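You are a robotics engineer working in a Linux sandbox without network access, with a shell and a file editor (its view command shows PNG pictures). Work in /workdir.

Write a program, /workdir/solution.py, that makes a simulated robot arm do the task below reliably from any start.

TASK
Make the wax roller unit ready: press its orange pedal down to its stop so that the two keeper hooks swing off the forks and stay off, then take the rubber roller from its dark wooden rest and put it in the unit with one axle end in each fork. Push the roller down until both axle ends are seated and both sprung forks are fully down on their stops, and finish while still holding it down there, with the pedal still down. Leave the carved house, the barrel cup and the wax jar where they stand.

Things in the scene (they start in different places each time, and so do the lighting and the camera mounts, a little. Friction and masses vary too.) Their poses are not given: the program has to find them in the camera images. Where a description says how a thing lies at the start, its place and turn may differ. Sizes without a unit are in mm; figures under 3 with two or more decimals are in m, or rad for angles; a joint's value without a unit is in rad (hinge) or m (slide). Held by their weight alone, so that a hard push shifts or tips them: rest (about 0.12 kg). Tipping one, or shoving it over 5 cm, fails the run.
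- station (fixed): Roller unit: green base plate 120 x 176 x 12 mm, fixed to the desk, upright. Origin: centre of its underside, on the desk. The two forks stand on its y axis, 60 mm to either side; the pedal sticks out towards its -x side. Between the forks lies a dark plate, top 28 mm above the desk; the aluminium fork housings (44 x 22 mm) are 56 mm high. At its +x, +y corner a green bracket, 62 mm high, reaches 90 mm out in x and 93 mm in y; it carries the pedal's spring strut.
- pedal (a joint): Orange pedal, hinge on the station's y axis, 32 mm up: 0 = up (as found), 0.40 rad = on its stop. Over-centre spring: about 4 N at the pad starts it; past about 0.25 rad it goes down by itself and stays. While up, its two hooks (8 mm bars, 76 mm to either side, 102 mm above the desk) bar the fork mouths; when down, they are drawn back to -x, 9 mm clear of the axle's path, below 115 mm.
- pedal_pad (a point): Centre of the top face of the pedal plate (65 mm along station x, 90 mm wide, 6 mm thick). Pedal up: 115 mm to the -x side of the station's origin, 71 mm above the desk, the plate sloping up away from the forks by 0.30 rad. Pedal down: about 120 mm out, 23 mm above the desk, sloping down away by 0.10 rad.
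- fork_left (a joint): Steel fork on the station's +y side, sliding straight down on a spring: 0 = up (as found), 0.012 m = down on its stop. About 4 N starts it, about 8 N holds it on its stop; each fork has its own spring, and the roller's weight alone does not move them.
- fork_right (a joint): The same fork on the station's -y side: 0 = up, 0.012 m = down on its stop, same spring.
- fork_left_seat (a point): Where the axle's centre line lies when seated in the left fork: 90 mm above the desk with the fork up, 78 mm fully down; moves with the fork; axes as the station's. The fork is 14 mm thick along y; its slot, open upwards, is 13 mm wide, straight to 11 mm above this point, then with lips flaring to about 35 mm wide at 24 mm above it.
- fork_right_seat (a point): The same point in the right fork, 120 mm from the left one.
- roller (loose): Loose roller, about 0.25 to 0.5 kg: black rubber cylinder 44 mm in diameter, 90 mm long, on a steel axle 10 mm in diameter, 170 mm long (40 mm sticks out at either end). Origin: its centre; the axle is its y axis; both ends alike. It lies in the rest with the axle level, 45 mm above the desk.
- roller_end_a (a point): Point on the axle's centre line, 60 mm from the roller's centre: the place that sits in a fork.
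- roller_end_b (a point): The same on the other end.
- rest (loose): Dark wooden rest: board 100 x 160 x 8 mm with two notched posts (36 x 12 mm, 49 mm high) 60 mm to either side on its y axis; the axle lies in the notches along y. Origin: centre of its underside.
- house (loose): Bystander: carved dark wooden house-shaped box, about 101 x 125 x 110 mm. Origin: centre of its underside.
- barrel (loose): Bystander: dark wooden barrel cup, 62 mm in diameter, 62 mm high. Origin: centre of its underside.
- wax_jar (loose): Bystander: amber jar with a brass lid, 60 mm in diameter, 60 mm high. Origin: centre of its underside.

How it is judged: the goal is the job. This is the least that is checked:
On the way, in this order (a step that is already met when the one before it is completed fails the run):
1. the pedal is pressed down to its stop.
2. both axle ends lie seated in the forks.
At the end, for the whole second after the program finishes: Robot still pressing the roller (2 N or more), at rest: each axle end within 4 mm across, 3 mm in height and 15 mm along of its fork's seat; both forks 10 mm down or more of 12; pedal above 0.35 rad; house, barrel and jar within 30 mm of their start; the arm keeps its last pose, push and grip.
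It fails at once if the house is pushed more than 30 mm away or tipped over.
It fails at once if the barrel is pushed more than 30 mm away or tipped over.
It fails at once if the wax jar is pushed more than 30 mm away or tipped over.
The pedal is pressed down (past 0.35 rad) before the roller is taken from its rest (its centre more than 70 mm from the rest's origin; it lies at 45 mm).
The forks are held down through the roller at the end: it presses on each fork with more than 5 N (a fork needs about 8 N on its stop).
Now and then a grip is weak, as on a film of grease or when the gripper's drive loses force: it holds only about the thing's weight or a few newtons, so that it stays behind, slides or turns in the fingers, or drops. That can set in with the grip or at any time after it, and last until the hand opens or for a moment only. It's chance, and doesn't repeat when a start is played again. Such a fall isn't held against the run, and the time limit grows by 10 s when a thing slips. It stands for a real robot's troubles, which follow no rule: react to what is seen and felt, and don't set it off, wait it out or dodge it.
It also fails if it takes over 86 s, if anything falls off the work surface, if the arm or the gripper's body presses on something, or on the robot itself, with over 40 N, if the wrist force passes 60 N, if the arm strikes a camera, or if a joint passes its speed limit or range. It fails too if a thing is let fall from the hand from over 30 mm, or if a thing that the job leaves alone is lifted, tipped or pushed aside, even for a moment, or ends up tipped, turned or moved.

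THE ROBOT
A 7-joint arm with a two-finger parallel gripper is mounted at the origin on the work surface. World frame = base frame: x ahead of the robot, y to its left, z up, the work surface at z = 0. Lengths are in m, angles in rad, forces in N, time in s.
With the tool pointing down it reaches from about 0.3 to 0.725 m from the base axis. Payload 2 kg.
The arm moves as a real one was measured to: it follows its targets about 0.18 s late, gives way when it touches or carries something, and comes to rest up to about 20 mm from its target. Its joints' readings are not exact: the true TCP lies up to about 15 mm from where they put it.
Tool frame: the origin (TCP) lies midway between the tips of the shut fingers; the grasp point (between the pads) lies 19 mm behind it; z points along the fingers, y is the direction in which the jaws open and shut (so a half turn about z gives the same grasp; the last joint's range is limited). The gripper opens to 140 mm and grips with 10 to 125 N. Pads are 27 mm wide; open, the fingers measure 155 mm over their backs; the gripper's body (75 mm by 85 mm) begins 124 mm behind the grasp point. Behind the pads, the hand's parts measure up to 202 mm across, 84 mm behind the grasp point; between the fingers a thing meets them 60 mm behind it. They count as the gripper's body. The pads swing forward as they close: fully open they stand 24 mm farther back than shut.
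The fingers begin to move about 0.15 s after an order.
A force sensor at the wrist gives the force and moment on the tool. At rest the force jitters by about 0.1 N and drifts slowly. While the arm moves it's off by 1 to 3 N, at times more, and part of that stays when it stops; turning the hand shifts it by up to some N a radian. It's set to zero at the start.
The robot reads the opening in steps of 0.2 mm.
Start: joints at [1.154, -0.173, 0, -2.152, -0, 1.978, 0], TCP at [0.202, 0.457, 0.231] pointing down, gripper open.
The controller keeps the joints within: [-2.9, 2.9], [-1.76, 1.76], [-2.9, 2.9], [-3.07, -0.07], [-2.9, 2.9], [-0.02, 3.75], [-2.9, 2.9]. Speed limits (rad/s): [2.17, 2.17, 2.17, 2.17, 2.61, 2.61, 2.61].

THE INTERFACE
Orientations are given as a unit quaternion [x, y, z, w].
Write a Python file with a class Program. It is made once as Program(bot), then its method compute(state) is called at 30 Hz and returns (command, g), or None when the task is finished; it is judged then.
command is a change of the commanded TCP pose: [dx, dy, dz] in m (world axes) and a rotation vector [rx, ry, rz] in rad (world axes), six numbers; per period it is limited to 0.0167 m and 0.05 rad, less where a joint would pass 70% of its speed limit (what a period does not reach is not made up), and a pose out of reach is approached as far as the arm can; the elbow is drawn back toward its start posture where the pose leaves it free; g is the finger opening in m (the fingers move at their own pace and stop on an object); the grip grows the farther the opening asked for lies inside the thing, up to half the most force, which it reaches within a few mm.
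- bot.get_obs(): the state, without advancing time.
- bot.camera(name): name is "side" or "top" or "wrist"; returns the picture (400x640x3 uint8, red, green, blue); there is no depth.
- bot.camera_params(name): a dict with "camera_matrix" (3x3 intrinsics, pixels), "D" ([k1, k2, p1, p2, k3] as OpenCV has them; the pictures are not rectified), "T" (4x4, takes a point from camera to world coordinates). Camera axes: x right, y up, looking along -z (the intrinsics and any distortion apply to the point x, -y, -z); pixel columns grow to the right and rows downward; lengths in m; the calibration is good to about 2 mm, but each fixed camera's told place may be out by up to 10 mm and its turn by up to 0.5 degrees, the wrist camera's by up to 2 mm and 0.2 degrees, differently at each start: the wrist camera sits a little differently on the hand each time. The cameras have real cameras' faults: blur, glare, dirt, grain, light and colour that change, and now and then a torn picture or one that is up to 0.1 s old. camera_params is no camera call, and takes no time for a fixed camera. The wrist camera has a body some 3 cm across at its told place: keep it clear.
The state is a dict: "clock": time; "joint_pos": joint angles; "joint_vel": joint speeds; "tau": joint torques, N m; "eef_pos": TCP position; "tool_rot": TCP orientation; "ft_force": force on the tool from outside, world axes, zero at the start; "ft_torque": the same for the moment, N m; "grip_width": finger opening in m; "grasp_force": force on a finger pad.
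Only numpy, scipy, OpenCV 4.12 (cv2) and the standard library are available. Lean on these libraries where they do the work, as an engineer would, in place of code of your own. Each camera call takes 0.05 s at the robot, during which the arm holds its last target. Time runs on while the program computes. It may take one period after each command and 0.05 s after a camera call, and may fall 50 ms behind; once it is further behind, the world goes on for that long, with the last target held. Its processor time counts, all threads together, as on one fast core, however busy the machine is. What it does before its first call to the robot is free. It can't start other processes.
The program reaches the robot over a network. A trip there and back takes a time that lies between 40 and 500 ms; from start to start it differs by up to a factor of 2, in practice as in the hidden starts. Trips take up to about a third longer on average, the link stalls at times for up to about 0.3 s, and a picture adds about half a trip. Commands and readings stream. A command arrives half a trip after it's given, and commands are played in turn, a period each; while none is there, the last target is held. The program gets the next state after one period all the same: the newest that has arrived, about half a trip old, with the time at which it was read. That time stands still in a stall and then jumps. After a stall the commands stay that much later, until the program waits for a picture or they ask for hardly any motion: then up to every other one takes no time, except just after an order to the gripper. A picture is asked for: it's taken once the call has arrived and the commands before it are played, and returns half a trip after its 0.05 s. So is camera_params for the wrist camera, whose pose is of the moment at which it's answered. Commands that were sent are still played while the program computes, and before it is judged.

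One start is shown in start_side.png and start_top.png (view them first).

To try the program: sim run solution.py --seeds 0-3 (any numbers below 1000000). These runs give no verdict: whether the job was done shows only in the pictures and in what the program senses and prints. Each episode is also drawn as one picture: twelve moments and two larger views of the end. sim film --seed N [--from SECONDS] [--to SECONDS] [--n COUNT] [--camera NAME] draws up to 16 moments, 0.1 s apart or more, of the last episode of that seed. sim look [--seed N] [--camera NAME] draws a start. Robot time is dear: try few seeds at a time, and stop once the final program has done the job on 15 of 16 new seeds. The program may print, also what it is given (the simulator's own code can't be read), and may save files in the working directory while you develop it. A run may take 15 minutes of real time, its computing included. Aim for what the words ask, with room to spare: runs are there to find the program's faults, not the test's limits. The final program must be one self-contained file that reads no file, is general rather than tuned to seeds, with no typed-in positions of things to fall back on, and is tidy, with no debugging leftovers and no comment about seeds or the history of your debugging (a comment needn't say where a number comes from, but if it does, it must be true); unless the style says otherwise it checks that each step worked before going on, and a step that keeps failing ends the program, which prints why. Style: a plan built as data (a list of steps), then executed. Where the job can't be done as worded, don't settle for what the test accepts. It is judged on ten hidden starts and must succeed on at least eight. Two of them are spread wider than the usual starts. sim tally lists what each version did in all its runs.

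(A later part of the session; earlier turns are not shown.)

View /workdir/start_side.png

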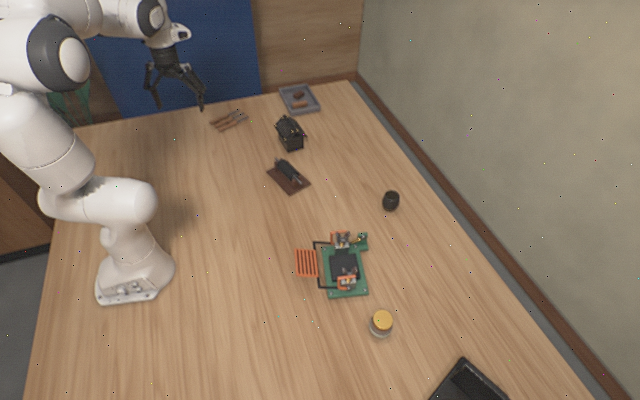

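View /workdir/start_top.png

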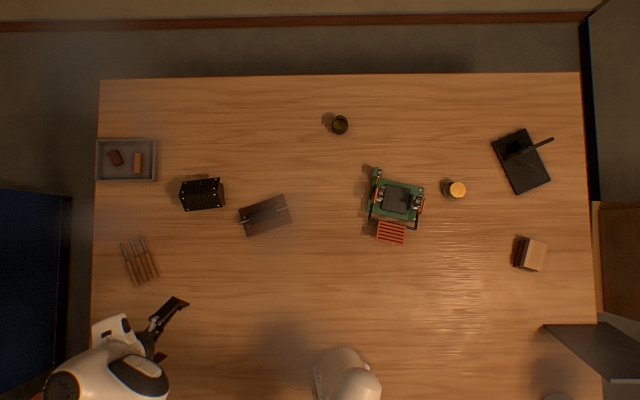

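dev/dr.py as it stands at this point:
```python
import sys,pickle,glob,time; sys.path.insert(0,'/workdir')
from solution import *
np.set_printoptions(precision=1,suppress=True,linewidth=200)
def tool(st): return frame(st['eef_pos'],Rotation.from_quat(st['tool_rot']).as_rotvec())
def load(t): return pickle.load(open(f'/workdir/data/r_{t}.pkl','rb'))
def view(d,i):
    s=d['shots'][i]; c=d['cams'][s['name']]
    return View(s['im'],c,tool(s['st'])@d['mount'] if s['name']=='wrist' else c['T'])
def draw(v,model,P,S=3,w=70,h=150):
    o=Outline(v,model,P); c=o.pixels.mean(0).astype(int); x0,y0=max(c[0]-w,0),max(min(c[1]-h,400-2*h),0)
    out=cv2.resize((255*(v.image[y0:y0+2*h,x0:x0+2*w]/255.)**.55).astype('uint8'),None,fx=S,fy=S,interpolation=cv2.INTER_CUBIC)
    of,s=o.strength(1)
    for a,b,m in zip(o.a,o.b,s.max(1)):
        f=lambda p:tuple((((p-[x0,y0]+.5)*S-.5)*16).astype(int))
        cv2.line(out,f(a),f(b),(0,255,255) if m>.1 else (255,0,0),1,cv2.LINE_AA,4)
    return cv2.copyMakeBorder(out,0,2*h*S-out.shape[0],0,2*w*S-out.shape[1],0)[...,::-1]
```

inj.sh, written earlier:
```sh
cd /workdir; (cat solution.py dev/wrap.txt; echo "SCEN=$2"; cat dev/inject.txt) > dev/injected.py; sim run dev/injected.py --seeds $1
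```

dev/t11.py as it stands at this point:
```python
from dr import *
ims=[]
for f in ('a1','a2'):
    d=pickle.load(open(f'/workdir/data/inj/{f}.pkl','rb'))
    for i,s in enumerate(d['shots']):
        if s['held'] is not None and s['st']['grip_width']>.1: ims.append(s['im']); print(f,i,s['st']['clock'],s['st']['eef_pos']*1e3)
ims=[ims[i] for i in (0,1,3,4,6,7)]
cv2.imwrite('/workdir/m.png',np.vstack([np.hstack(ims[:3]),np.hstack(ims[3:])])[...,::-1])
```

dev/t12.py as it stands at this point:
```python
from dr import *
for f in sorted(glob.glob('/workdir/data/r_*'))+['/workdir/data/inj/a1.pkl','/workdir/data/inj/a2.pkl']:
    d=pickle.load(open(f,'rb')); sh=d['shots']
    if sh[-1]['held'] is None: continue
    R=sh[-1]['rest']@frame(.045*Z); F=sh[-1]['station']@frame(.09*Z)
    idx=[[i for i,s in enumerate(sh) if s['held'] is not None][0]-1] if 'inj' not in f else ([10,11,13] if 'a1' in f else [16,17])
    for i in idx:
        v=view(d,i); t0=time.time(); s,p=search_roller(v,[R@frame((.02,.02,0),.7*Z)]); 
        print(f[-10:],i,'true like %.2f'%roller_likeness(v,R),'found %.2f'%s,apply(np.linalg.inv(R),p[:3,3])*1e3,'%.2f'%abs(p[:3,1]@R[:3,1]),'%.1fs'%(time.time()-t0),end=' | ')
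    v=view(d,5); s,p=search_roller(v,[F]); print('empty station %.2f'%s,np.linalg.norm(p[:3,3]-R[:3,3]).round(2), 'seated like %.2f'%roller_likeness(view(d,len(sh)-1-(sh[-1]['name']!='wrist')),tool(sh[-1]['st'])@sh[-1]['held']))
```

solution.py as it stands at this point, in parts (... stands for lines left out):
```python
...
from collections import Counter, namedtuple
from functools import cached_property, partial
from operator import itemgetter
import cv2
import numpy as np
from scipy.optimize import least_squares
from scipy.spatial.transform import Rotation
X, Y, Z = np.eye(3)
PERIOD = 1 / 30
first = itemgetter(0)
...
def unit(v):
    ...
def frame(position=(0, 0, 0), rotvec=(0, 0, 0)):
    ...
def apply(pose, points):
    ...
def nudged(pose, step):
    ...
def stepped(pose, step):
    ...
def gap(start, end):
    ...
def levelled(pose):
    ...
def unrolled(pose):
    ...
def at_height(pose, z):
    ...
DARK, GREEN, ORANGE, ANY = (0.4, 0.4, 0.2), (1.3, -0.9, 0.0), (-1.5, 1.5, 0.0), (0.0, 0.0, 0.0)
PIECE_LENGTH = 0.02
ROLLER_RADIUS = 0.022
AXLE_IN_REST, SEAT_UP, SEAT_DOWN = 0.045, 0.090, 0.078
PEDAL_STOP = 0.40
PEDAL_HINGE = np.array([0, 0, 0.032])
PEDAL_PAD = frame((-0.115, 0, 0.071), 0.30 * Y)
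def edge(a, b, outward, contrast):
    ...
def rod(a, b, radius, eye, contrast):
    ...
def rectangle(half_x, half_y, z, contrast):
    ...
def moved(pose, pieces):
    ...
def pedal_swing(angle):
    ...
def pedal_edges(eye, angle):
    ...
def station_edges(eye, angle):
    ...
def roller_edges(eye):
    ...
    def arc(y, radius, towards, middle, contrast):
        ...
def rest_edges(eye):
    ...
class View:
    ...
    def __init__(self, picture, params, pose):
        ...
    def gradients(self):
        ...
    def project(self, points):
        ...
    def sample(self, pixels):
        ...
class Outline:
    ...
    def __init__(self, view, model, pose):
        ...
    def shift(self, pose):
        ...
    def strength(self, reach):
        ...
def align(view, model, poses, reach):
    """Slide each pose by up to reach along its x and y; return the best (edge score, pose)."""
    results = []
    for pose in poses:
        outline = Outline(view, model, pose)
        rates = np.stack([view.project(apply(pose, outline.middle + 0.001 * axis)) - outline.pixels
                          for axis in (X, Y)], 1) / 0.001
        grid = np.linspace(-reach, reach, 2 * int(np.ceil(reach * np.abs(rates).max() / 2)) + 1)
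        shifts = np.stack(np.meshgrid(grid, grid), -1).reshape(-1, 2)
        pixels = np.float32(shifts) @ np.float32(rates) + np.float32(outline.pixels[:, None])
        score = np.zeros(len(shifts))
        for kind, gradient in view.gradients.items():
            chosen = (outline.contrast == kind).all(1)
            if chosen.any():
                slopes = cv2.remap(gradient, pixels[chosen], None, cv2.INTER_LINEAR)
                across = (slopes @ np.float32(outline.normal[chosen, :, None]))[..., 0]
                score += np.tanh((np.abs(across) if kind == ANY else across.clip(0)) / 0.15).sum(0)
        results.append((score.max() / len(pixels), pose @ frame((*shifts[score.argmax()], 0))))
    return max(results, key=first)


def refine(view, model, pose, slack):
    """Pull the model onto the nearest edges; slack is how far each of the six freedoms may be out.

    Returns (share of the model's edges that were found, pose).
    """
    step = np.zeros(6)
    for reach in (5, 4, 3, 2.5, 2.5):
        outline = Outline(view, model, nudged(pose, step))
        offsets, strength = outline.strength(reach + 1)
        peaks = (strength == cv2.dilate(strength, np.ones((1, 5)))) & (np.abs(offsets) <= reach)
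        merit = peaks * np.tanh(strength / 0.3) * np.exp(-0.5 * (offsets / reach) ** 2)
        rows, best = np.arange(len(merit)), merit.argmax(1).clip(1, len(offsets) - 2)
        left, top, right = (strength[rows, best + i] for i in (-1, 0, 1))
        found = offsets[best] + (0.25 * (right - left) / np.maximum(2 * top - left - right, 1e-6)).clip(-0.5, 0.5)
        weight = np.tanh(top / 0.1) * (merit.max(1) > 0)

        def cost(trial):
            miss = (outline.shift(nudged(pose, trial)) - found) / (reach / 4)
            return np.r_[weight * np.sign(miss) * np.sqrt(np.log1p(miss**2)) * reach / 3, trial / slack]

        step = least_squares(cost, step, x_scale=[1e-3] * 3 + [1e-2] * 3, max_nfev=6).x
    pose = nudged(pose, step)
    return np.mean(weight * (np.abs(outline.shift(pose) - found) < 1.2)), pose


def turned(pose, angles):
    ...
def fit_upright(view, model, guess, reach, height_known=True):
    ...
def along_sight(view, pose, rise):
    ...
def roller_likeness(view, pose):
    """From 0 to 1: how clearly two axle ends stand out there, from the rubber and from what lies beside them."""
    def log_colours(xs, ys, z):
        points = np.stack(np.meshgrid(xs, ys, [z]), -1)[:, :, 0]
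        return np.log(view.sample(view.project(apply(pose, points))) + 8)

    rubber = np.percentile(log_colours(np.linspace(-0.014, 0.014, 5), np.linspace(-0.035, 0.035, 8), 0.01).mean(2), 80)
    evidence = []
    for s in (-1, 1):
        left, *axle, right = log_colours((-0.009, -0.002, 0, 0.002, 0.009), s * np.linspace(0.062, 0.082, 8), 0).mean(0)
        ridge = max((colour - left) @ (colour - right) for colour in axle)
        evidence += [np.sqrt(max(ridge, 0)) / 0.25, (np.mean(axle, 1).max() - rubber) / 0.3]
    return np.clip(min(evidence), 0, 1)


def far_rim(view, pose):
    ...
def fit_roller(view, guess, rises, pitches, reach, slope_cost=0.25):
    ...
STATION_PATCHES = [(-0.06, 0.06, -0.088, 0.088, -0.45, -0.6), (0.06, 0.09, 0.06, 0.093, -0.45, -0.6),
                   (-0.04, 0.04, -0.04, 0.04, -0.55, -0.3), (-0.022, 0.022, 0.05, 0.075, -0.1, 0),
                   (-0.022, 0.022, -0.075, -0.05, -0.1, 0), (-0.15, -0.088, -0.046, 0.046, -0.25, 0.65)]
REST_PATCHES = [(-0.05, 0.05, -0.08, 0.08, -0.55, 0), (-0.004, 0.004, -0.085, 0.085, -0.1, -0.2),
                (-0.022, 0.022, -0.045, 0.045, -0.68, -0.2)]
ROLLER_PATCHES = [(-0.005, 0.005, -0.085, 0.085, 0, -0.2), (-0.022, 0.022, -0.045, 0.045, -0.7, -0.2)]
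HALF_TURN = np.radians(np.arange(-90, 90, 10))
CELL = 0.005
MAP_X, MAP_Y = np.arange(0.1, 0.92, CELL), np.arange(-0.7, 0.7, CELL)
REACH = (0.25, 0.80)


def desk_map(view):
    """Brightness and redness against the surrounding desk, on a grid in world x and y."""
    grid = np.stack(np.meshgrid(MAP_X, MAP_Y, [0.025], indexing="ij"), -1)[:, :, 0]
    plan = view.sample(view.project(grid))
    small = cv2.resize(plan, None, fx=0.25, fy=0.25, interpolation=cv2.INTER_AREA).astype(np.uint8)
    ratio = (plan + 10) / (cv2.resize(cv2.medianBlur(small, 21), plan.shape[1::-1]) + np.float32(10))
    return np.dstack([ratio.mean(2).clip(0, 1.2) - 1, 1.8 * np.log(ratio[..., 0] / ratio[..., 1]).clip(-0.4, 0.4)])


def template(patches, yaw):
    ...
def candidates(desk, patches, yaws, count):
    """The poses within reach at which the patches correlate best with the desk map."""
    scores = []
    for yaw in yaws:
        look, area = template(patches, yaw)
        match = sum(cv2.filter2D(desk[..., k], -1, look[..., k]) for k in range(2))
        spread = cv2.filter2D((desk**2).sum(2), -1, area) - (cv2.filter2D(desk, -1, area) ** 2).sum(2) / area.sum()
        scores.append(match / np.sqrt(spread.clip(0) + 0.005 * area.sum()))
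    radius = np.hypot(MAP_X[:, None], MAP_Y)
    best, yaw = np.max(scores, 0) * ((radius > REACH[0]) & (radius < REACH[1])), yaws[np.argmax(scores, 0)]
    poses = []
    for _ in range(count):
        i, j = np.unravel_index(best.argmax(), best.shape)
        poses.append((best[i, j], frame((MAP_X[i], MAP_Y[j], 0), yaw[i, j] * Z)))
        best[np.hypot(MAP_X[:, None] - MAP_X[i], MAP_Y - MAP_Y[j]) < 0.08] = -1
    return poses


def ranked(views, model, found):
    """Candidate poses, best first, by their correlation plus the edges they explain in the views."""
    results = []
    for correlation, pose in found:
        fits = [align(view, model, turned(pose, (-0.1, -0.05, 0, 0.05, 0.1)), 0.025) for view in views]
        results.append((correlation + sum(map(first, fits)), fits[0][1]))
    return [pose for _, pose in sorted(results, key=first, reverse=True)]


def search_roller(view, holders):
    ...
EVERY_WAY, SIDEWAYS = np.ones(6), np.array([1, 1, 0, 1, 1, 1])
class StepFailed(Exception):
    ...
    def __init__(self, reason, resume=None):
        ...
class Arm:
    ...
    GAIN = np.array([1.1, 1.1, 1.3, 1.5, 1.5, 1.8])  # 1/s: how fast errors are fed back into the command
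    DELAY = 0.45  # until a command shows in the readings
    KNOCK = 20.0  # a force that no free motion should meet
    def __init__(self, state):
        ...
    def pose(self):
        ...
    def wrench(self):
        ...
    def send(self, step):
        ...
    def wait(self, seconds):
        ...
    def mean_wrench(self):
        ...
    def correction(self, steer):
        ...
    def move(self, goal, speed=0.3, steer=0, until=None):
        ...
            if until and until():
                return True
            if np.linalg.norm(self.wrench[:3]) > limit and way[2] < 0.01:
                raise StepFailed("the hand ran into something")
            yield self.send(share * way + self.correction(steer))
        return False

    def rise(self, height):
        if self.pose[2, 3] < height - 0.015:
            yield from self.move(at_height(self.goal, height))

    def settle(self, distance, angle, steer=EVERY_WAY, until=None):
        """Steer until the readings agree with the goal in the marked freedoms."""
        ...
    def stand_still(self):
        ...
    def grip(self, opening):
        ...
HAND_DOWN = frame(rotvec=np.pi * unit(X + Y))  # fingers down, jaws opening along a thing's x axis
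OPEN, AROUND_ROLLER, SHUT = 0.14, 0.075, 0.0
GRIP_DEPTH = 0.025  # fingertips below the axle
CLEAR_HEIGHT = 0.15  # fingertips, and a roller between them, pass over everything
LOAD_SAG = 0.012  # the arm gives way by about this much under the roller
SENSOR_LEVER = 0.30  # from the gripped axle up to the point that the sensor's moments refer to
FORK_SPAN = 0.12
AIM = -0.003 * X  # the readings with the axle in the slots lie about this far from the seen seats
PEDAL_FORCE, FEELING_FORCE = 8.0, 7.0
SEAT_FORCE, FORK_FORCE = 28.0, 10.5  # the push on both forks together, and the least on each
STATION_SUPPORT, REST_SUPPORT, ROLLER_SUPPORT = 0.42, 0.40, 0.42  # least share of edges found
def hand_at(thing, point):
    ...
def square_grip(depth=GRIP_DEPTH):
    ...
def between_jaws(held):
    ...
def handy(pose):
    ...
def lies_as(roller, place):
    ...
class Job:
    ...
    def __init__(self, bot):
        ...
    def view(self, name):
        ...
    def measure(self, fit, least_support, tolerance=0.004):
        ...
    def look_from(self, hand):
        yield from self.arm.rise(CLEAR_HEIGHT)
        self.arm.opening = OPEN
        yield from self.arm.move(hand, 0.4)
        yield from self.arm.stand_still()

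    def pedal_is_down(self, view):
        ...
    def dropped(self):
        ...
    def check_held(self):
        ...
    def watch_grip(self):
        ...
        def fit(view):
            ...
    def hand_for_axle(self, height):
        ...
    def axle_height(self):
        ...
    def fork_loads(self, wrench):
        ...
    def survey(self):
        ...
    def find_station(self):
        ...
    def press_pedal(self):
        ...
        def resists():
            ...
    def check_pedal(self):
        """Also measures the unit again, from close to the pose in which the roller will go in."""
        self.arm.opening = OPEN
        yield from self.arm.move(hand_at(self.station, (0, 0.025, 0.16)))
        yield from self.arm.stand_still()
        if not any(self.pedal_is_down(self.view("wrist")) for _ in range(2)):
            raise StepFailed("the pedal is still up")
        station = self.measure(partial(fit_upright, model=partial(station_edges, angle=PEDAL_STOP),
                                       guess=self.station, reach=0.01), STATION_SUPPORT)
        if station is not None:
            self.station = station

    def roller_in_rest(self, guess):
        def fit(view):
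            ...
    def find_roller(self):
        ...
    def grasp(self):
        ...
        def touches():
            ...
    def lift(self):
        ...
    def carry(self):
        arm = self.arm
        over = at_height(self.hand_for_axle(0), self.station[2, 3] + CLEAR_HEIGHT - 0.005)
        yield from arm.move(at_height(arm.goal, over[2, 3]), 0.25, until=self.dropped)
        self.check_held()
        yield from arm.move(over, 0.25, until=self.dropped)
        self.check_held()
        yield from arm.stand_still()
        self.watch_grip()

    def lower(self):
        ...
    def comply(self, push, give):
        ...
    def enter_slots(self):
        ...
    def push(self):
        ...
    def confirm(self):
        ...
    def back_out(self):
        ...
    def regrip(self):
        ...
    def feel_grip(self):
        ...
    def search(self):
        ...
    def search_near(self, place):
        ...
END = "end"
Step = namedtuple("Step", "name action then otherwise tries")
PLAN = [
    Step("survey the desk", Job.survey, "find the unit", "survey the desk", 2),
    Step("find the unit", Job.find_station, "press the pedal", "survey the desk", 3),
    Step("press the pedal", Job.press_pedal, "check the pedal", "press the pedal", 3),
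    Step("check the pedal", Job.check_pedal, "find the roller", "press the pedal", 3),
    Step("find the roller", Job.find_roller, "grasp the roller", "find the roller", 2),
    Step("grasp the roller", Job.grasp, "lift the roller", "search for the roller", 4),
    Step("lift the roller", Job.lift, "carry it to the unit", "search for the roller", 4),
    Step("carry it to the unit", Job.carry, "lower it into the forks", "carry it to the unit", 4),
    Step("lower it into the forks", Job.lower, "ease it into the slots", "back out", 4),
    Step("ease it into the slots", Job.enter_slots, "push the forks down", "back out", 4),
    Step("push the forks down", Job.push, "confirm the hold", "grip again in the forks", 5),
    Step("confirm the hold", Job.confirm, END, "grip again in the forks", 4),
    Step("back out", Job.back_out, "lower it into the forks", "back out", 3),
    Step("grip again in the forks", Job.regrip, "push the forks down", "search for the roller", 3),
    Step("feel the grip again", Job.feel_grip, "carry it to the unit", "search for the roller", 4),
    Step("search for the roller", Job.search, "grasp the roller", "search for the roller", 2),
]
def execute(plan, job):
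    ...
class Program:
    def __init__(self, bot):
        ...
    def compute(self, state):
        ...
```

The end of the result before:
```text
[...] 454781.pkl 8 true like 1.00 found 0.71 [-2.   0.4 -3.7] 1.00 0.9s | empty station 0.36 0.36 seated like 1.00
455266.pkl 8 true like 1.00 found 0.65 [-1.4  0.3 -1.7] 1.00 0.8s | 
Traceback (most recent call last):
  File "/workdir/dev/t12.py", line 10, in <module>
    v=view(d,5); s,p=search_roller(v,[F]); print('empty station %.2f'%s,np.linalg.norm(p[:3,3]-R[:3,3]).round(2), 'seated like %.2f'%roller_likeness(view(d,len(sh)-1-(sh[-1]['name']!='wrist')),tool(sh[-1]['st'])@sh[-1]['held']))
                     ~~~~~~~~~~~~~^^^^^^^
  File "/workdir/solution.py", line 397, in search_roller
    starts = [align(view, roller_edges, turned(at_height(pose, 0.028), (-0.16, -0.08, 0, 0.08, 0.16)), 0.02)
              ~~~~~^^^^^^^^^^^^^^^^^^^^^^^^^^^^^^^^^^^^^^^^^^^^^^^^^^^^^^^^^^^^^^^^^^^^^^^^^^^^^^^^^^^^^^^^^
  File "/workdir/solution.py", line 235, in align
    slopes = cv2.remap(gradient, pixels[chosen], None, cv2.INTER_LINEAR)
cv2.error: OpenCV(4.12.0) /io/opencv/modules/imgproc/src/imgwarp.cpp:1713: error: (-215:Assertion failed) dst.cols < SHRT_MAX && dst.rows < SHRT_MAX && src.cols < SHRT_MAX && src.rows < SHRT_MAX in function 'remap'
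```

```bash
cd /workdir; python3 - <<'E'
s=open('solution.py').read()
def rep(a,b):
    global s
    assert a in s,a; s=s.replace(a,b)
rep("2 * int(np.ceil(reach * np.abs(rates).max() / 2)) + 1)","2 * min(int(reach * np.abs(rates).max() / 2) + 1, 60) + 1)")
rep("    plan = view.sample(view.project(grid))\n","    pixels = view.project(grid)\n    seen = ((pixels >= 0) & (pixels < view.image.shape[1::-1])).all(2, keepdims=True)\n    plan = view.sample(pixels.clip(-1, 1000))\n")
rep("    return np.dstack([ratio.mean(2).clip(0, 1.2) - 1, 1.8 * np.log(ratio[..., 0] / ratio[..., 1]).clip(-0.4, 0.4)])",
"    redness = 1.8 * np.log(ratio[..., 0] / ratio[..., 1]).clip(-0.4, 0.4)\n    return seen * np.dstack([ratio.mean(2).clip(0, 1.2) - 1, redness])")
open('solution.py','w').write(s)
E
cat > dev/t13.py <<'E'
from dr import *
ims=[]
for t in (426243,434138,442256,449734,445162):
    d=load(t); sh=d['shots']; F=sh[-1]['station']@frame(.09*Z)
    v=view(d,5); s,p=search_roller(v,[F]); ims.append(draw(v,roller_edges,p,S=2,w=110,h=130)); print(s,roller_likeness(v,p),gap(F,p)*1e3)
d=load(449734); R=d['shots'][-1]['rest']@frame(.045*Z); v=view(d,8); ims.append(draw(v,roller_edges,R,S=2,w=110,h=130))
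cv2.imwrite('/workdir/m.png',np.vstack([np.hstack(ims[:3]),np.hstack(ims[3:])]))
E
cd dev; python3 t13.py
```

View /workdir/m.png

```text
0.46922609570581586 0.8971105 [ -2.2  -3.1 -26.3 404.   76.3   1.6]
0.5120861151172206 0.86341745 [ -0.5  -3.7 -21.8 282.4 -83.7  -5.5]
0.4332730544705148 0.6846634 [  -6.3   -2.9  -19.2  260.     6.4 -273. ]
0.4890483515115802 0.823485 [   1.5    0.5  -29.9  330.5 -101.5   -6.5]
0.40493952397812755 1.0 [ -5.1  -6.2 -19.6  72.1  -9.5  10.7]
```

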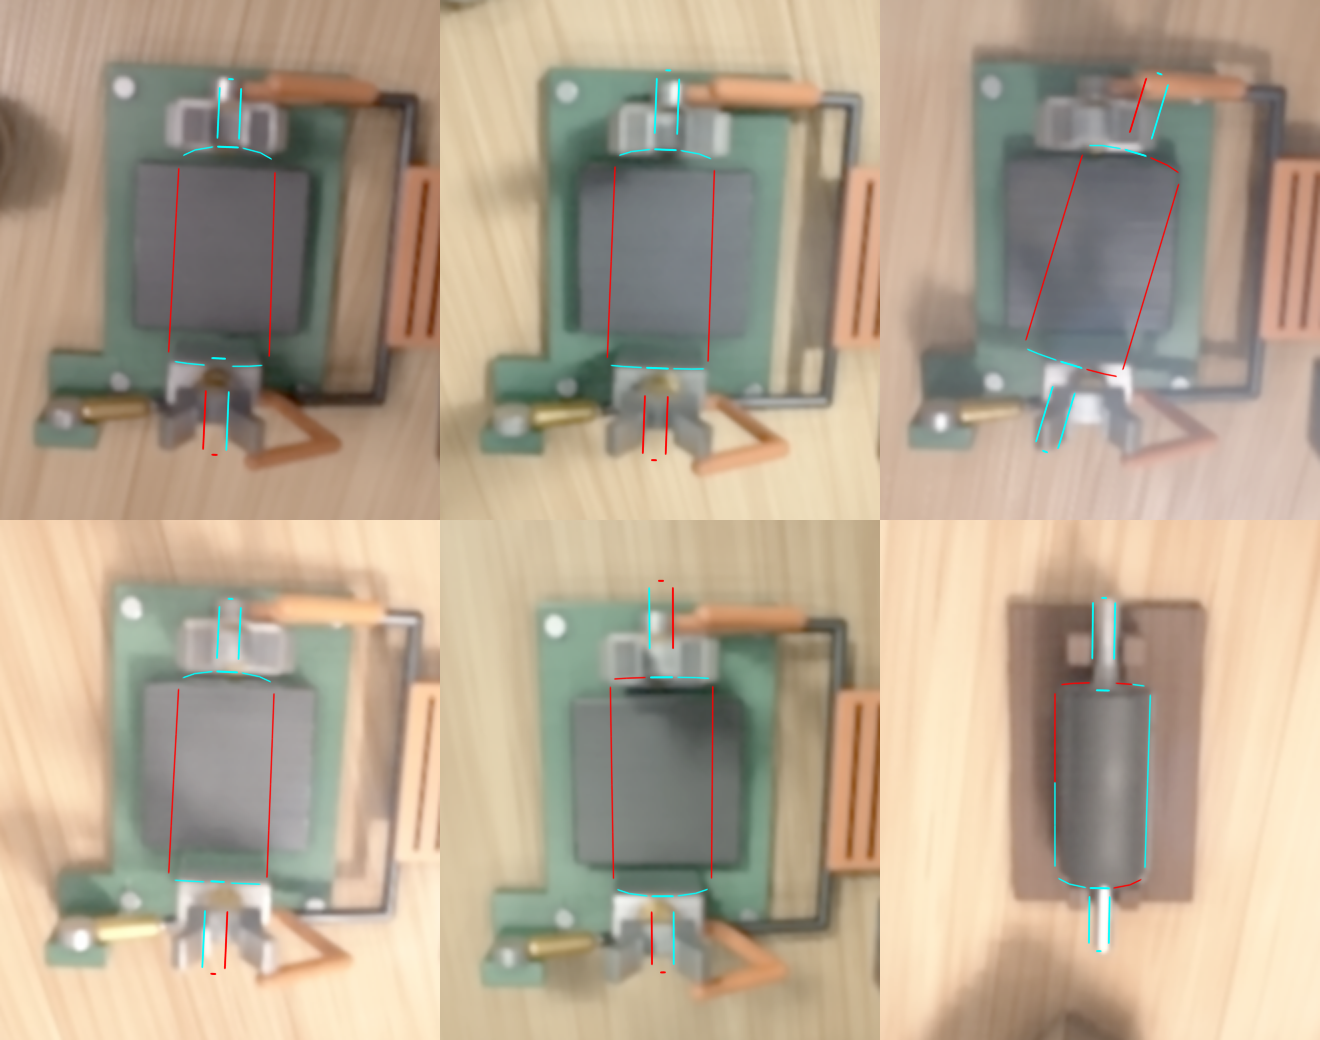

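```bash
cd /workdir; python3 - <<'E'
s=open('solution.py').read()
def rep(a,b):
    global s
    assert a in s,a; s=s.replace(a,b)
rep('"""From 0 to 1: how clearly two axle ends stand out there, from the rubber and from what lies beside them."""','"""From 0 to 1: how clearly the rubber and both axle ends stand out there from their surroundings."""')
rep("    evidence = []\n","""    sides = log_colours((-0.028, -0.017, 0.017, 0.028), np.linspace(-0.038, 0.038, 12), 0).mean(0)
    evidence = [np.linalg.norm(sides[::2] - sides[1::2], axis=1).mean() / 0.25]
""")
open('solution.py','w').write(s)
E
cd dev; python3 t12.py
```

```text
426243.pkl 8 true like 1.00 found 0.70 [ 0.3  0.3 -0.9] 1.00 0.8s | empty station 0.27 0.33 seated like 1.00
427281.pkl 8 true like 1.00 found 0.69 [-4.3  1.2 -1.3] 1.00 0.8s | empty station 0.21 0.31 seated like 0.00
434138.pkl 8 true like 1.00 found 0.62 [  0.1   3.9 -12.9] 1.00 0.8s | empty station 0.37 0.44 seated like 1.00
441117.pkl 9 true like 1.00 found 0.64 [-0.5  3.8 -8.2] 1.00 0.8s | empty station 0.32 0.4 seated like 0.87
442217.pkl 8 true like 1.00 found 0.54 [-0.2  1.2 -3.6] 1.00 0.9s | empty station 0.24 0.3 seated like 0.89
442256.pkl 8 true like 1.00 found 0.46 [-0.5  0.8 -0.5] 1.00 0.8s | empty station 0.35 0.33 seated like 1.00
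445162.pkl 8 true like 1.00 found 0.68 [ 0.1  1.3 -5.2] 1.00 0.8s | empty station 0.37 0.35 seated like 1.00
449734.pkl 8 true like 1.00 found 0.19 [ 5.7  2.7 -5.9] 0.99 0.9s | empty station 0.41 0.47 seated like 1.00
454781.pkl 8 true like 1.00 found 0.71 [-2.   0.4 -3.7] 1.00 0.8s | empty station 0.32 0.36 seated like 1.00
455266.pkl 8 true like 1.00 found 0.65 [-1.4  0.3 -1.7] 1.00 0.8s | empty station 0.32 0.7 seated like 1.00
467922.pkl 9 true like 1.00 found 0.48 [ -0.6   3.  -26. ] 0.99 0.8s | empty station 0.37 0.5 seated like 1.00
inj/a1.pkl 10 true like 1.00 found 0.62 [ 1.7  0.6 18.4] 1.00 0.8s | inj/a1.pkl 11 true like 1.00 found 0.69 [ 0.1  2.  -5.6] 1.00 0.8s | inj/a1.pkl 13 true like 1.00 found 0.61 [ 1.9  0.2 -2.8] 1.00 0.8s | empty station 0.21 0.31 seated like 0.00
inj/a2.pkl 16 true like 0.00 found 0.63 [ 44.6 -92.4 -33.7] 0.92 0.7s | inj/a2.pkl 17 true like 0.00 found 0.80 [ 49.2 -91.8 -30.5] 0.97 0.8s | empty station 0.24 0.3 seated like 0.89
```

```bash
cd /workdir; sed -i "s/s.sc=SCEN\[int(s.tag)%len(SCEN)\] if not isinstance(SCEN,dict) else SCEN\[s.tag\]/s.sc=SCEN/" dev/inject.txt; (bash dev/inj.sh 12 "('carry',0.7,None,.0445)"; bash dev/inj.sh 13 "('carry',2.3,None,.0445)"; bash dev/inj.sh 15 "('carry',3.2,None,.0445)"; bash dev/inj.sh 17 "('lower',1.0,None,.0445)"; bash dev/inj.sh 21 "('carry',1.5,0.07,.0439)";  bash dev/inj.sh 22 "('lift',0.3,None,.0439)") | grep -v ' up 0' | grep -v -E 'survey|the unit$|pedal$|peaks'
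```

```text
seed 12: stopped at 43.98 s: the arm or the gripper's body pressed on something with over 40 N (43.98 s, 3.02 s of it while the program computed)
  printed:
    tag 446838
    SCEN ('carry', 0.7, None, 0.0445)
     13.2 s: find the roller
    Failed to find the roller: no rest with a roller in it was seen
     31.7 s: find the roller
    Failed to find the roller: the hand ran into something
    Giving up, the job is not done: the hand ran into something
seed 12 drawn, picture: /workdir/pics/film_25_12.png
1 run
seed 13: ran (54.73 s, 3.14 s of it while the program computed)
  printed:
    tag 463587
    SCEN ('carry', 2.3, None, 0.0445)
     14.3 s: find the roller
     18.3 s: grasp the roller
           rim 341.8
     23.3 s: lift the roller
           rim 341.8
    Failed to carry it to the unit: the roller is not felt in the hand
     29.8 s: feel the grip again
    Failed to feel the grip again: the roller is gone
     30.3 s: search for the roller
           ro 0.14 [ 548.  243.   66.   50.  -27. -934.]
           ro 0.36 [608. 196.  95. 328.  61. 375.]
           ro 0.51 [ 605.  201.  113.    2.   -0. -235.]
           ro 0.82 [ 605.  201.  114.  -23.    2. -143.]
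           ro 0.76 [ 605.  201.  114.  -25.    2. -151.]
           ro 0.77 [ 604.  208.   97.   23.   -2. -154.]
           ro 0.71 [ 604.  197.  116.  -25.    2. -137.]
           ro 0.73 [ 604.  197.  116.  -26.    2. -137.]
     35.3 s: grasp the roller
           rim 356.7
           rim 356.7
           ro 0.7 [ 603.  210.   95.  -11.    2. -158.]
           ro 0.67 [ 603.  210.   94.  -10.    2. -158.]
     40.9 s: lift the roller
           rim 356.0
           rim 356.0
     44.2 s: lower it into the forks
     47.9 s: ease it into the slots
     47.9 s: push the forks down
     52.7 s: confirm the hold
    Done: 12.7 N and 14.4 N on the forks, axle 75 mm up, sloping by -0.024 rad
seed 13 drawn, picture: /workdir/pics/film_26_13.png
1 run
seed 15: ran (56.78 s, 2.97 s of it while the program computed)
  printed:
    tag 438972
    SCEN ('carry', 3.2, None, 0.0445)
     15.5 s: find the roller
     20.3 s: grasp the roller
           rim 341.0
     25.2 s: lift the roller
           rim 341.0
    Failed to carry it to the unit: the roller is not felt in the hand
     32.7 s: feel the grip again
    Failed to feel the grip again: the roller is gone
     33.2 s: search for the roller
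           ro 0.23 [  645.  -202.    25.    26.   -33. -1692.]
           ro 0.36 [  649.  -198.    36.   180.  -173. -1633.]
           ro 0.73 [ 646. -257.   97.  -32.    9. -339.]
           ro 0.69 [ 646. -257.   96.  -29.    7. -292.]
           ro 0.69 [ 646. -257.   96.  -31.    8. -292.]
           ro 0.63 [ 641. -259.  110. -141.   24. -343.]
           ro 0.79 [ 645. -254.   96.   32.   -6. -310.]
           ro 0.79 [ 645. -254.   96.   32.   -5. -310.]
     38.6 s: grasp the roller
           rim 343.3
     43.9 s: lift the roller
           rim 342.5
           rim 342.5
     47.0 s: lower it into the forks
     50.9 s: ease it into the slots
     50.9 s: push the forks down
     54.8 s: confirm the hold
    Done: 14.7 N and 11.9 N on the forks, axle 77 mm up, sloping by 0.001 rad
seed 15 drawn, picture: /workdir/pics/film_27_15.png
1 run
seed 17: ran (57.83 s, 2.75 s of it while the program computed)
  printed:
    tag 465069
    SCEN ('lower', 1.0, None, 0.0445)
     15.7 s: find the roller
     19.9 s: grasp the roller
           rim 346.3
     25.3 s: lift the roller
           rim 345.5
           rim 345.5
     32.5 s: lower it into the forks
    Failed to lower it into the forks: the roller is not felt in the hand
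     33.8 s: feel the grip again
    Failed to feel the grip again: the roller is gone
     34.3 s: search for the roller
           ro 0.13 [  622.  -233.    99.    31.   -29. -1412.]
           ro 0.19 [  574.  -240.    55.    15.   -10. -1039.]
           ro 0.41 [ 647. -278.   83.  389.  -73. -324.]
           ro 0.82 [ 632. -276.   97.   20.   -0.  -94.]
           ro 0.82 [ 632. -277.   99.   -2.    1.  -95.]
           ro 0.84 [ 632. -274.   99.  -15.    1.  -80.]
           ro 0.85 [ 632. -274.   98.   -7.   -1.  -81.]
     39.5 s: grasp the roller
           rim 344.8
     44.3 s: lift the roller
           rim 344.8
           rim 344.8
     47.7 s: lower it into the forks
     51.6 s: ease it into the slots
     51.6 s: push the forks down
     55.9 s: confirm the hold
    Done: 15.3 N and 11.7 N on the forks, axle 77 mm up, sloping by 0.001 rad
seed 17 drawn, picture: /workdir/pics/film_28_17.png
1 run
seed 21: ran (38.14 s, 1.67 s of it while the program computed)
  printed:
    tag 461076
    SCEN ('carry', 1.5, 0.07, 0.0439)
     14.6 s: find the roller
     18.3 s: grasp the roller
           rim 341.0
     23.1 s: lift the roller
           rim 341.0
           rim 340.2
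     29.1 s: lower it into the forks
     33.0 s: ease it into the slots
     33.4 s: push the forks down
     36.2 s: confirm the hold
    Done: 12.3 N and 14.9 N on the forks, axle 77 mm up, sloping by -0.004 rad
seed 21 drawn, picture: /workdir/pics/film_29_21.png
1 run
seed 22: ran (47.53 s, 1.79 s of it while the program computed)
  printed:
    tag 431182
    SCEN ('lift', 0.3, None, 0.0439)
     14.8 s: find the roller
     18.8 s: grasp the roller
           rim 345.5
     23.9 s: lift the roller
    Failed to lift the roller: the roller is not felt in the hand
     25.2 s: feel the grip again
    Failed to feel the grip again: the roller is gone
     25.7 s: search for the roller
     28.4 s: grasp the roller
           rim 346.3
     33.2 s: lift the roller
           rim 346.3
           rim 345.5
     38.2 s: lower it into the forks
     42.1 s: ease it into the slots
     42.3 s: push the forks down
     45.4 s: confirm the hold
    Done: 13.9 N and 13.6 N on the forks, axle 76 mm up, sloping by 0.012 rad
seed 22 drawn, picture: /workdir/pics/film_30_22.png
1 run
```

```bash
cd /workdir/dev; cat > t14.py <<'E'
from dr import *
d=load(446838); sh=d['shots']; S=sh[-1]['station']
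V=[view(d,0),view(d,1)]; c=candidates(desk_map(V[0]),REST_PATCHES,HALF_TURN,4); G=ranked(V,rest_edges,c)
for s,p in c: print(round(s,2),gap(np.eye(4),p)*1e3)
for p in G: print(gap(np.eye(4),p)*1e3)
ims=[]
for i in range(7,len(sh)):
    print(i,sh[i]['st']['clock'],sh[i]['st']['eef_pos']*1e3)
for i in (7,8):
    v=view(d,i); s,p=fit_upright(v,rest_edges,at_height(G[0],S[2,3]),.045); print(s,gap(np.eye(4),p)*1e3,roller_likeness(v,p@frame(.045*Z))); ims.append(draw(v,rest_edges,p,w=110,h=130))
cv2.imwrite('/workdir/m.png',np.hstack(ims))
E
python3 t14.py
```

View /workdir/m.png

View /workdir/pics/film_25_12.png

```text
0.86 [500. -55.   0.   0.   0.   0.]
0.83 [550.  460.    0.    0.    0.  174.5]
0.7 [ 100. -700.    0.    0.    0.    0.]
0.56 [785.  70.   0.   0.   0.   0.]
[ 500.  -55.    0.    0.    0. -100.]
[556.2 461.1   0.    0.    0.  174.5]
[790.9  76.6   0.    0.    0.   50. ]
[  90. -685.    0.    0.    0.    0.]
7 16.5083 [509.5 -43.1 162. ]
8 16.8667 [509.5 -43.1 162. ]
9 17.225 [509.5 -43.1 162. ]
10 17.625 [509.5 -43.1 162. ]
11 21.925 [557.3 470.  161.5]
12 22.2833 [557.4 469.9 161.5]
13 25.7333 [779.3 106.9 161.8]
14 26.0667 [779.2 106.9 161.8]
15 31.2667 [ 358.2 -218.7  171. ]
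16 31.725 [ 358.2 -218.8  171. ]
17 36.9 [ 98.2 380.1 370. ]
18 37.225 [ 98.2 380.1 370. ]
19 39.975 [ -6.1 404.  364.1]
20 40.2833 [ -6.1 404.  364.1]
21 42.8167 [185.5 102.1 346.3]
22 43.15 [185.5 102.1 346.3]
0.39039955285147654 [509.4 -72.9   6.5   3.7   0.3 -88.6] 1.0
0.4326147812315753 [509.4 -72.9   6.5   3.5  -0.3 -88.2] 1.0
```

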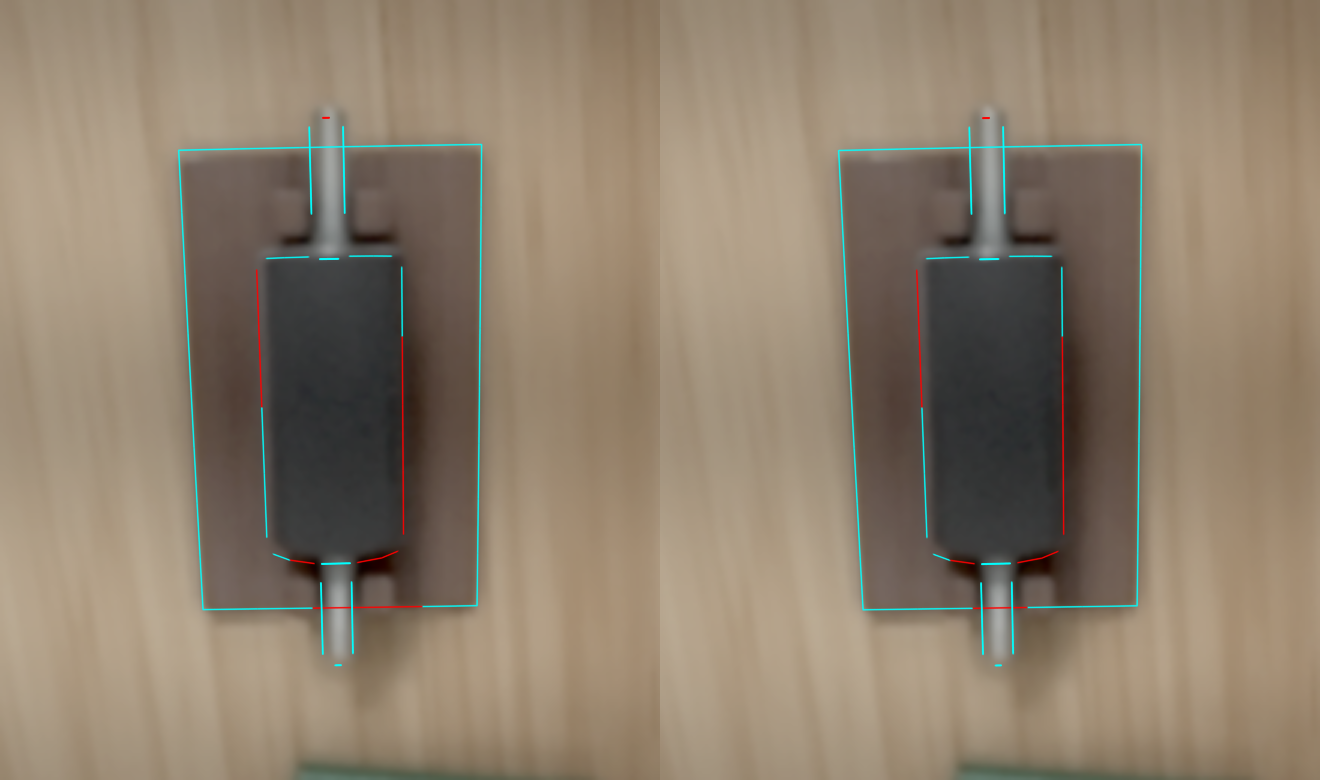

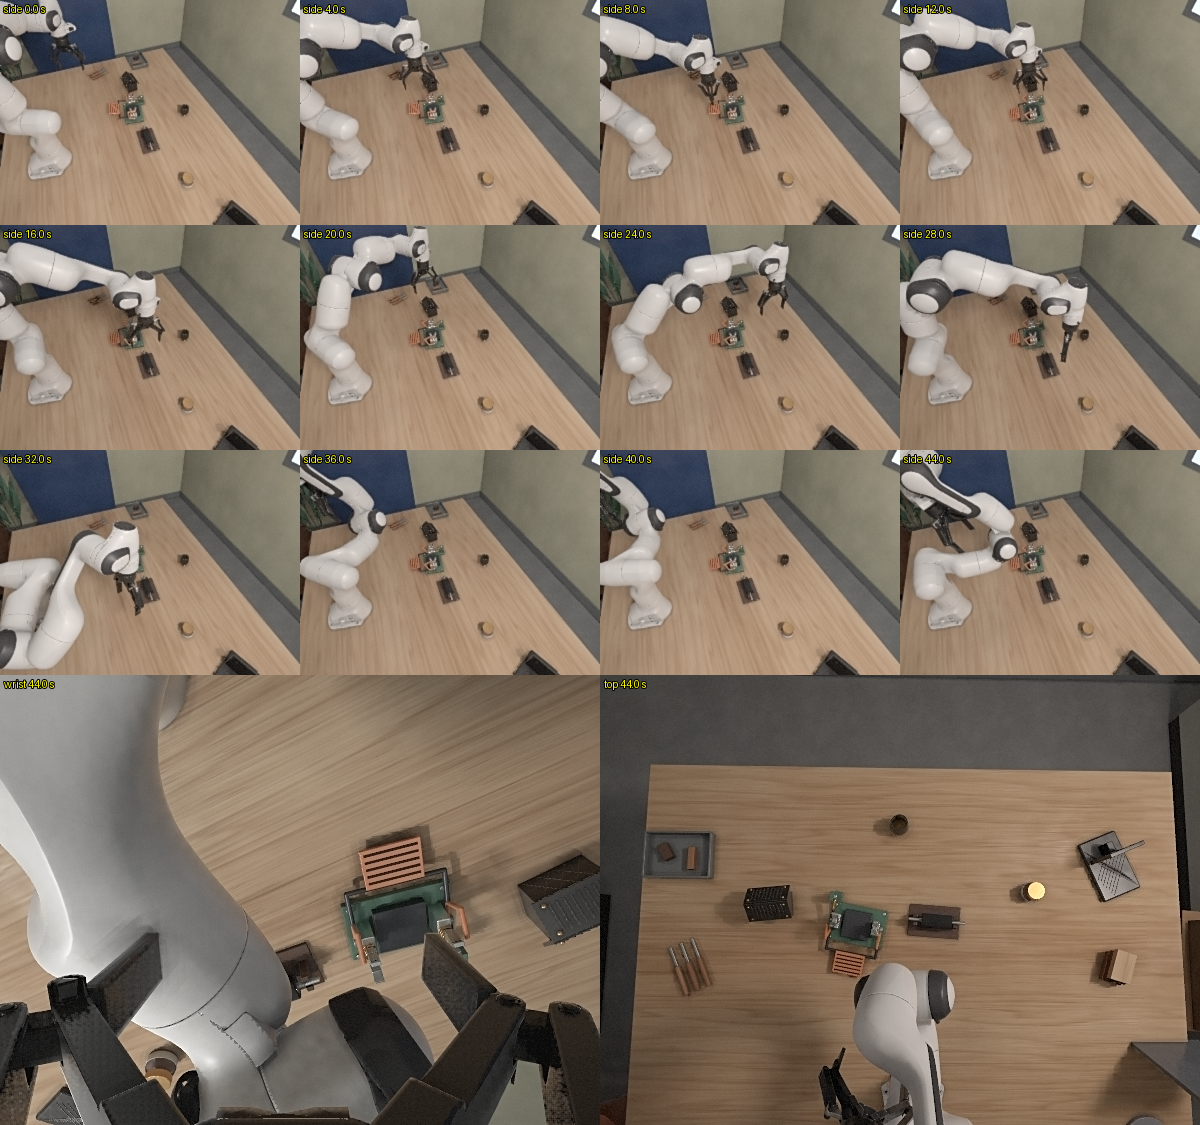

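```bash
cd /workdir; python3 - <<'E'
s=open('solution.py').read()
def rep(a,b):
    global s
    assert a in s,a; s=s.replace(a,b)
rep("np.mean(weight * (np.abs(outline.shift(pose) - found) < 1.2))","np.mean(weight * np.exp(-((outline.shift(pose) - found) / 2.2) ** 2))")
rep("REACH = (0.25, 0.80)","REACH, WIDEST_BEARING = (0.28, 0.77), np.radians(60)  # the part of the desk that the arm can work on")
rep("MAP_X, MAP_Y = np.arange(0.1, 0.92, CELL), np.arange(-0.7, 0.7, CELL)","MAP_X, MAP_Y = np.arange(0.05, 0.92, CELL), np.arange(-0.78, 0.78, CELL)")
rep('''    best, yaw = np.max(scores, 0) * ((radius > REACH[0]) & (radius < REACH[1])), yaws[np.argmax(scores, 0)]
''','''    workable = (radius > REACH[0]) & (radius < REACH[1]) & (MAP_X[:, None] > radius * np.cos(WIDEST_BEARING))
    best, yaw = np.where(workable, np.max(scores, 0), -1), yaws[np.argmax(scores, 0)]
''')
rep('''    """Candidate poses, best first, by their correlation plus the edges they explain in the views."""''','''    """The plausible candidates, best first, by their correlation plus the edges they explain in the views."""''')
rep("    return [pose for _, pose in sorted(results, key=first, reverse=True)]","    results.sort(key=first, reverse=True)\n    return [pose for score, pose in results if score > 0.7 * results[0][0]]")
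rep('''    def rise(self''','''    def travel(self, goal, speed, until=None):
        """Move and come to rest. Far out, the controller may cut commands short; then go the rest of the way."""
        for _ in range(2):
            if (yield from self.move(goal, speed, until=until)):
                return
            yield from self.stand_still()
            if self.is_near(goal):
                return
            self.command, speed = stepped(self.pose, self.trim), speed / 2

    def is_near(self, goal):
        error = gap(self.pose, goal)
        return np.linalg.norm(error[:3]) < 0.025 and np.linalg.norm(error[3:]) < 0.1

    def rise(self''')
rep("        yield from self.arm.move(hand, 0.4)\n        yield from self.arm.stand_still()\n","        yield from self.arm.travel(hand, 0.4)\n")
rep('''        yield from self.arm.move(hand_at(self.station, (0, 0.025, 0.16)))
        yield from self.arm.stand_still()
''','''        yield from self.arm.travel(hand_at(self.station, (0, 0.025, 0.16)), 0.3)
''')
rep('''        yield from arm.move(over, 0.25, until=self.dropped)
        self.check_held()
        yield from arm.stand_still()
        self.watch_grip()
''','''        yield from arm.travel(over, 0.25, self.dropped)
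        self.check_held()
        if not arm.is_near(over):
            raise StepFailed("the arm does not get over the forks")
        self.watch_grip()
''')
open('solution.py','w').write(s)
E
cat > dev/t15.py <<'E'
from dr import *
np.set_printoptions(precision=2)
for f in sorted(glob.glob('/workdir/data/r_*')):
    d=pickle.load(open(f,'rb')); sh=d['shots']; S=sh[-1]['station']; out=[]
    V=[view(d,0),view(d,1)]; G=ranked(V,rest_edges,candidates(desk_map(V[0]),REST_PATCHES,HALF_TURN,4))
    out.append(fit_upright(view(d,2),partial(station_edges,angle=0),S,.045,False)[0])
    out.append(fit_upright(view(d,5),partial(station_edges,angle=.4),S,.01)[0])
    H=[i for i,s in enumerate(sh) if s['held'] is not None]
    i=H[0]-1 if H else 7; v=view(d,i); s,p=fit_upright(v,rest_edges,at_height(handy(G[0]),S[2,3]),.045); out+=[s,roller_likeness(v,p@frame(.045*Z))]
    hand=[refine(view(d,i),roller_edges,tool(sh[i]['st'])@sh[i]['held'],np.array([0.002, 0.003, 0.004, 0.015, 0.001, 0.005]))[0] for i in H if sh[i]['name']=='wrist' and sh[i]['st']['grasp_force']>20][:4]
    print(f[-10:-4],len(G),np.array(out),'hand',np.array(hand),'station as rest %.2f'%fit_upright(view(d,5),rest_edges,S,.045)[0],'rest as station %.2f'%fit_upright(v,partial(station_edges,angle=0),p,.045,False)[0])
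d=load(446838); v=view(d,11); s,p=fit_upright(v,rest_edges,frame((.556,.461,.0065),.17*Z),.045); print('house',s,roller_likeness(v,p@frame(.045*Z)))
E
cd dev; python3 t15.py; python3 t12.py
```

```text
426243 1 [0.7  0.72 0.68 1.  ] hand [0.75 0.67 0.7 ] station as rest 0.43 rest as station 0.27
427281 1 [0.83 0.69 0.74 1.  ] hand [0.74 0.54 0.53 0.54] station as rest 0.37 rest as station 0.24
431182 1 [0.73 0.65 0.65 1.  ] hand [0.56 0.54 0.82 0.71] station as rest 0.44 rest as station 0.20
434138 1 [0.77 0.7  0.68 1.  ] hand [0.62 0.69 0.74] station as rest 0.36 rest as station 0.20
438972 1 [0.73 0.74 0.59 1.  ] hand [0.56 0.58 0.6  0.57] station as rest 0.35 rest as station 0.23
441117 1 [0.84 0.78 0.66 1.  ] hand [0.49 0.49 0.58 0.5 ] station as rest 0.42 rest as station 0.20
442217 1 [0.83 0.74 0.68 1.  ] hand [0.64 0.67 0.83 0.7 ] station as rest 0.33 rest as station 0.22
442256 1 [0.83 0.7  0.63 1.  ] hand [0.62 0.69 0.73 0.63] station as rest 0.39 rest as station 0.21
445162 2 [0.73 0.73 0.66 1.  ] hand [0.71 0.7  0.66 0.74] station as rest 0.37 rest as station 0.18
446838 2 [0.74 0.7  0.54 1.  ] hand [] station as rest 0.38 rest as station 0.21
449734 1 [0.78 0.7  0.65 1.  ] hand [0.56 0.67 0.63] station as rest 0.39 rest as station 0.19
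454781 1 [0.74 0.72 0.69 1.  ] hand [0.61 0.74 0.64 0.57] station as rest 0.40 rest as station 0.22
455266 1 [0.81 0.73 0.71 1.  ] hand [0.56 0.77 0.75 0.67] station as rest 0.40 rest as station 0.24
461076 1 [0.73 0.67 0.64 1.  ] hand [0.64 0.76 0.76 0.66] station as rest 0.41 rest as station 0.22
463587 1 [0.83 0.73 0.74 1.  ] hand [0.66 0.71 0.29 0.3 ] station as rest 0.36 rest as station 0.20
465069 2 [0.84 0.69 0.73 1.  ] hand [0.64 0.59 0.72 0.67] station as rest 0.35 rest as station 0.17
467922 2 [0.74 0.61 0.55 1.  ] hand [0.59 0.69 0.74 0.65] station as rest 0.44 rest as station 0.20
house 0.40217241391989356 0.28185338
426243.pkl 8 true like 1.00 found 0.75 [ 0.3  0.3 -0.9] 1.00 0.9s | empty station 0.31 0.33 seated like 1.00
427281.pkl 8 true like 1.00 found 0.77 [-4.3  1.2 -1.3] 1.00 1.0s | empty station 0.19 0.37 seated like 0.00
431182.pkl 8 true like 1.00 found 0.56 [  1.4  10.3 -25. ] 1.00 0.9s | empty station 0.42 0.39 seated like 1.00
434138.pkl 8 true like 1.00 found 0.67 [  0.1   3.9 -12.9] 1.00 0.9s | empty station 0.38 0.44 seated like 1.00
438972.pkl 9 true like 1.00 found 0.42 [-3.1  2.9 -2.6] 0.99 0.9s | empty station 0.43 0.49 seated like 1.00
441117.pkl 9 true like 1.00 found 0.74 [-0.5  3.8 -8.2] 1.00 1.0s | empty station 0.35 0.4 seated like 0.87
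442217.pkl 8 true like 1.00 found 0.60 [-0.2  1.2 -3.6] 1.00 0.9s | empty station 0.26 0.3 seated like 0.89
442256.pkl 8 true like 1.00 found 0.54 [-0.5  0.8 -0.5] 1.00 1.0s | empty station 0.36 0.33 seated like 1.00
445162.pkl 8 true like 1.00 found 0.75 [ 0.1  1.3 -5.2] 1.00 0.9s | empty station 0.41 0.35 seated like 1.00
449734.pkl 8 true like 1.00 found 0.20 [ 5.7  2.7 -5.9] 0.99 0.9s | empty station 0.45 0.47 seated like 1.00
454781.pkl 8 true like 1.00 found 0.74 [-2.   0.4 -3.7] 1.00 0.9s | empty station 0.34 0.36 seated like 1.00
455266.pkl 8 true like 1.00 found 0.71 [-1.4  0.3 -1.7] 1.00 0.9s | empty station 0.21 0.53 seated like 1.00
461076.pkl 8 true like 1.00 found 0.71 [-0.8  0.8 -4.5] 1.00 0.9s | empty station 0.20 0.27 seated like 1.00
463587.pkl 8 true like 1.00 found 0.68 [ 0.3 -0.1 -0.1] 1.00 0.9s | empty station 0.19 0.3 seated like 1.00
465069.pkl 8 true like 1.00 found 0.68 [-0.2  0.5 -1.1] 1.00 0.9s | empty station 0.44 0.4 seated like 1.00
467922.pkl 9 true like 1.00 found 0.54 [ -0.6   3.  -26. ] 0.99 0.9s | empty station 0.36 0.5 seated like 1.00
inj/a1.pkl 10 true like 1.00 found 0.70 [ 1.7  0.6 18.4] 1.00 0.9s | inj/a1.pkl 11 true like 1.00 found 0.76 [ 0.1  2.  -5.6] 1.00 1.0s | inj/a1.pkl 13 true like 1.00 found 0.68 [ 1.9  0.2 -2.8] 1.00 0.9s | empty station 0.19 0.37 seated like 0.00
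inj/a2.pkl 16 true like 0.00 found 0.66 [ 44.6 -92.4 -33.7] 0.92 0.8s | inj/a2.pkl 17 true like 0.00 found 0.81 [ 49.2 -91.8 -30.5] 0.97 0.9s | empty station 0.26 0.3 seated like 0.89
```

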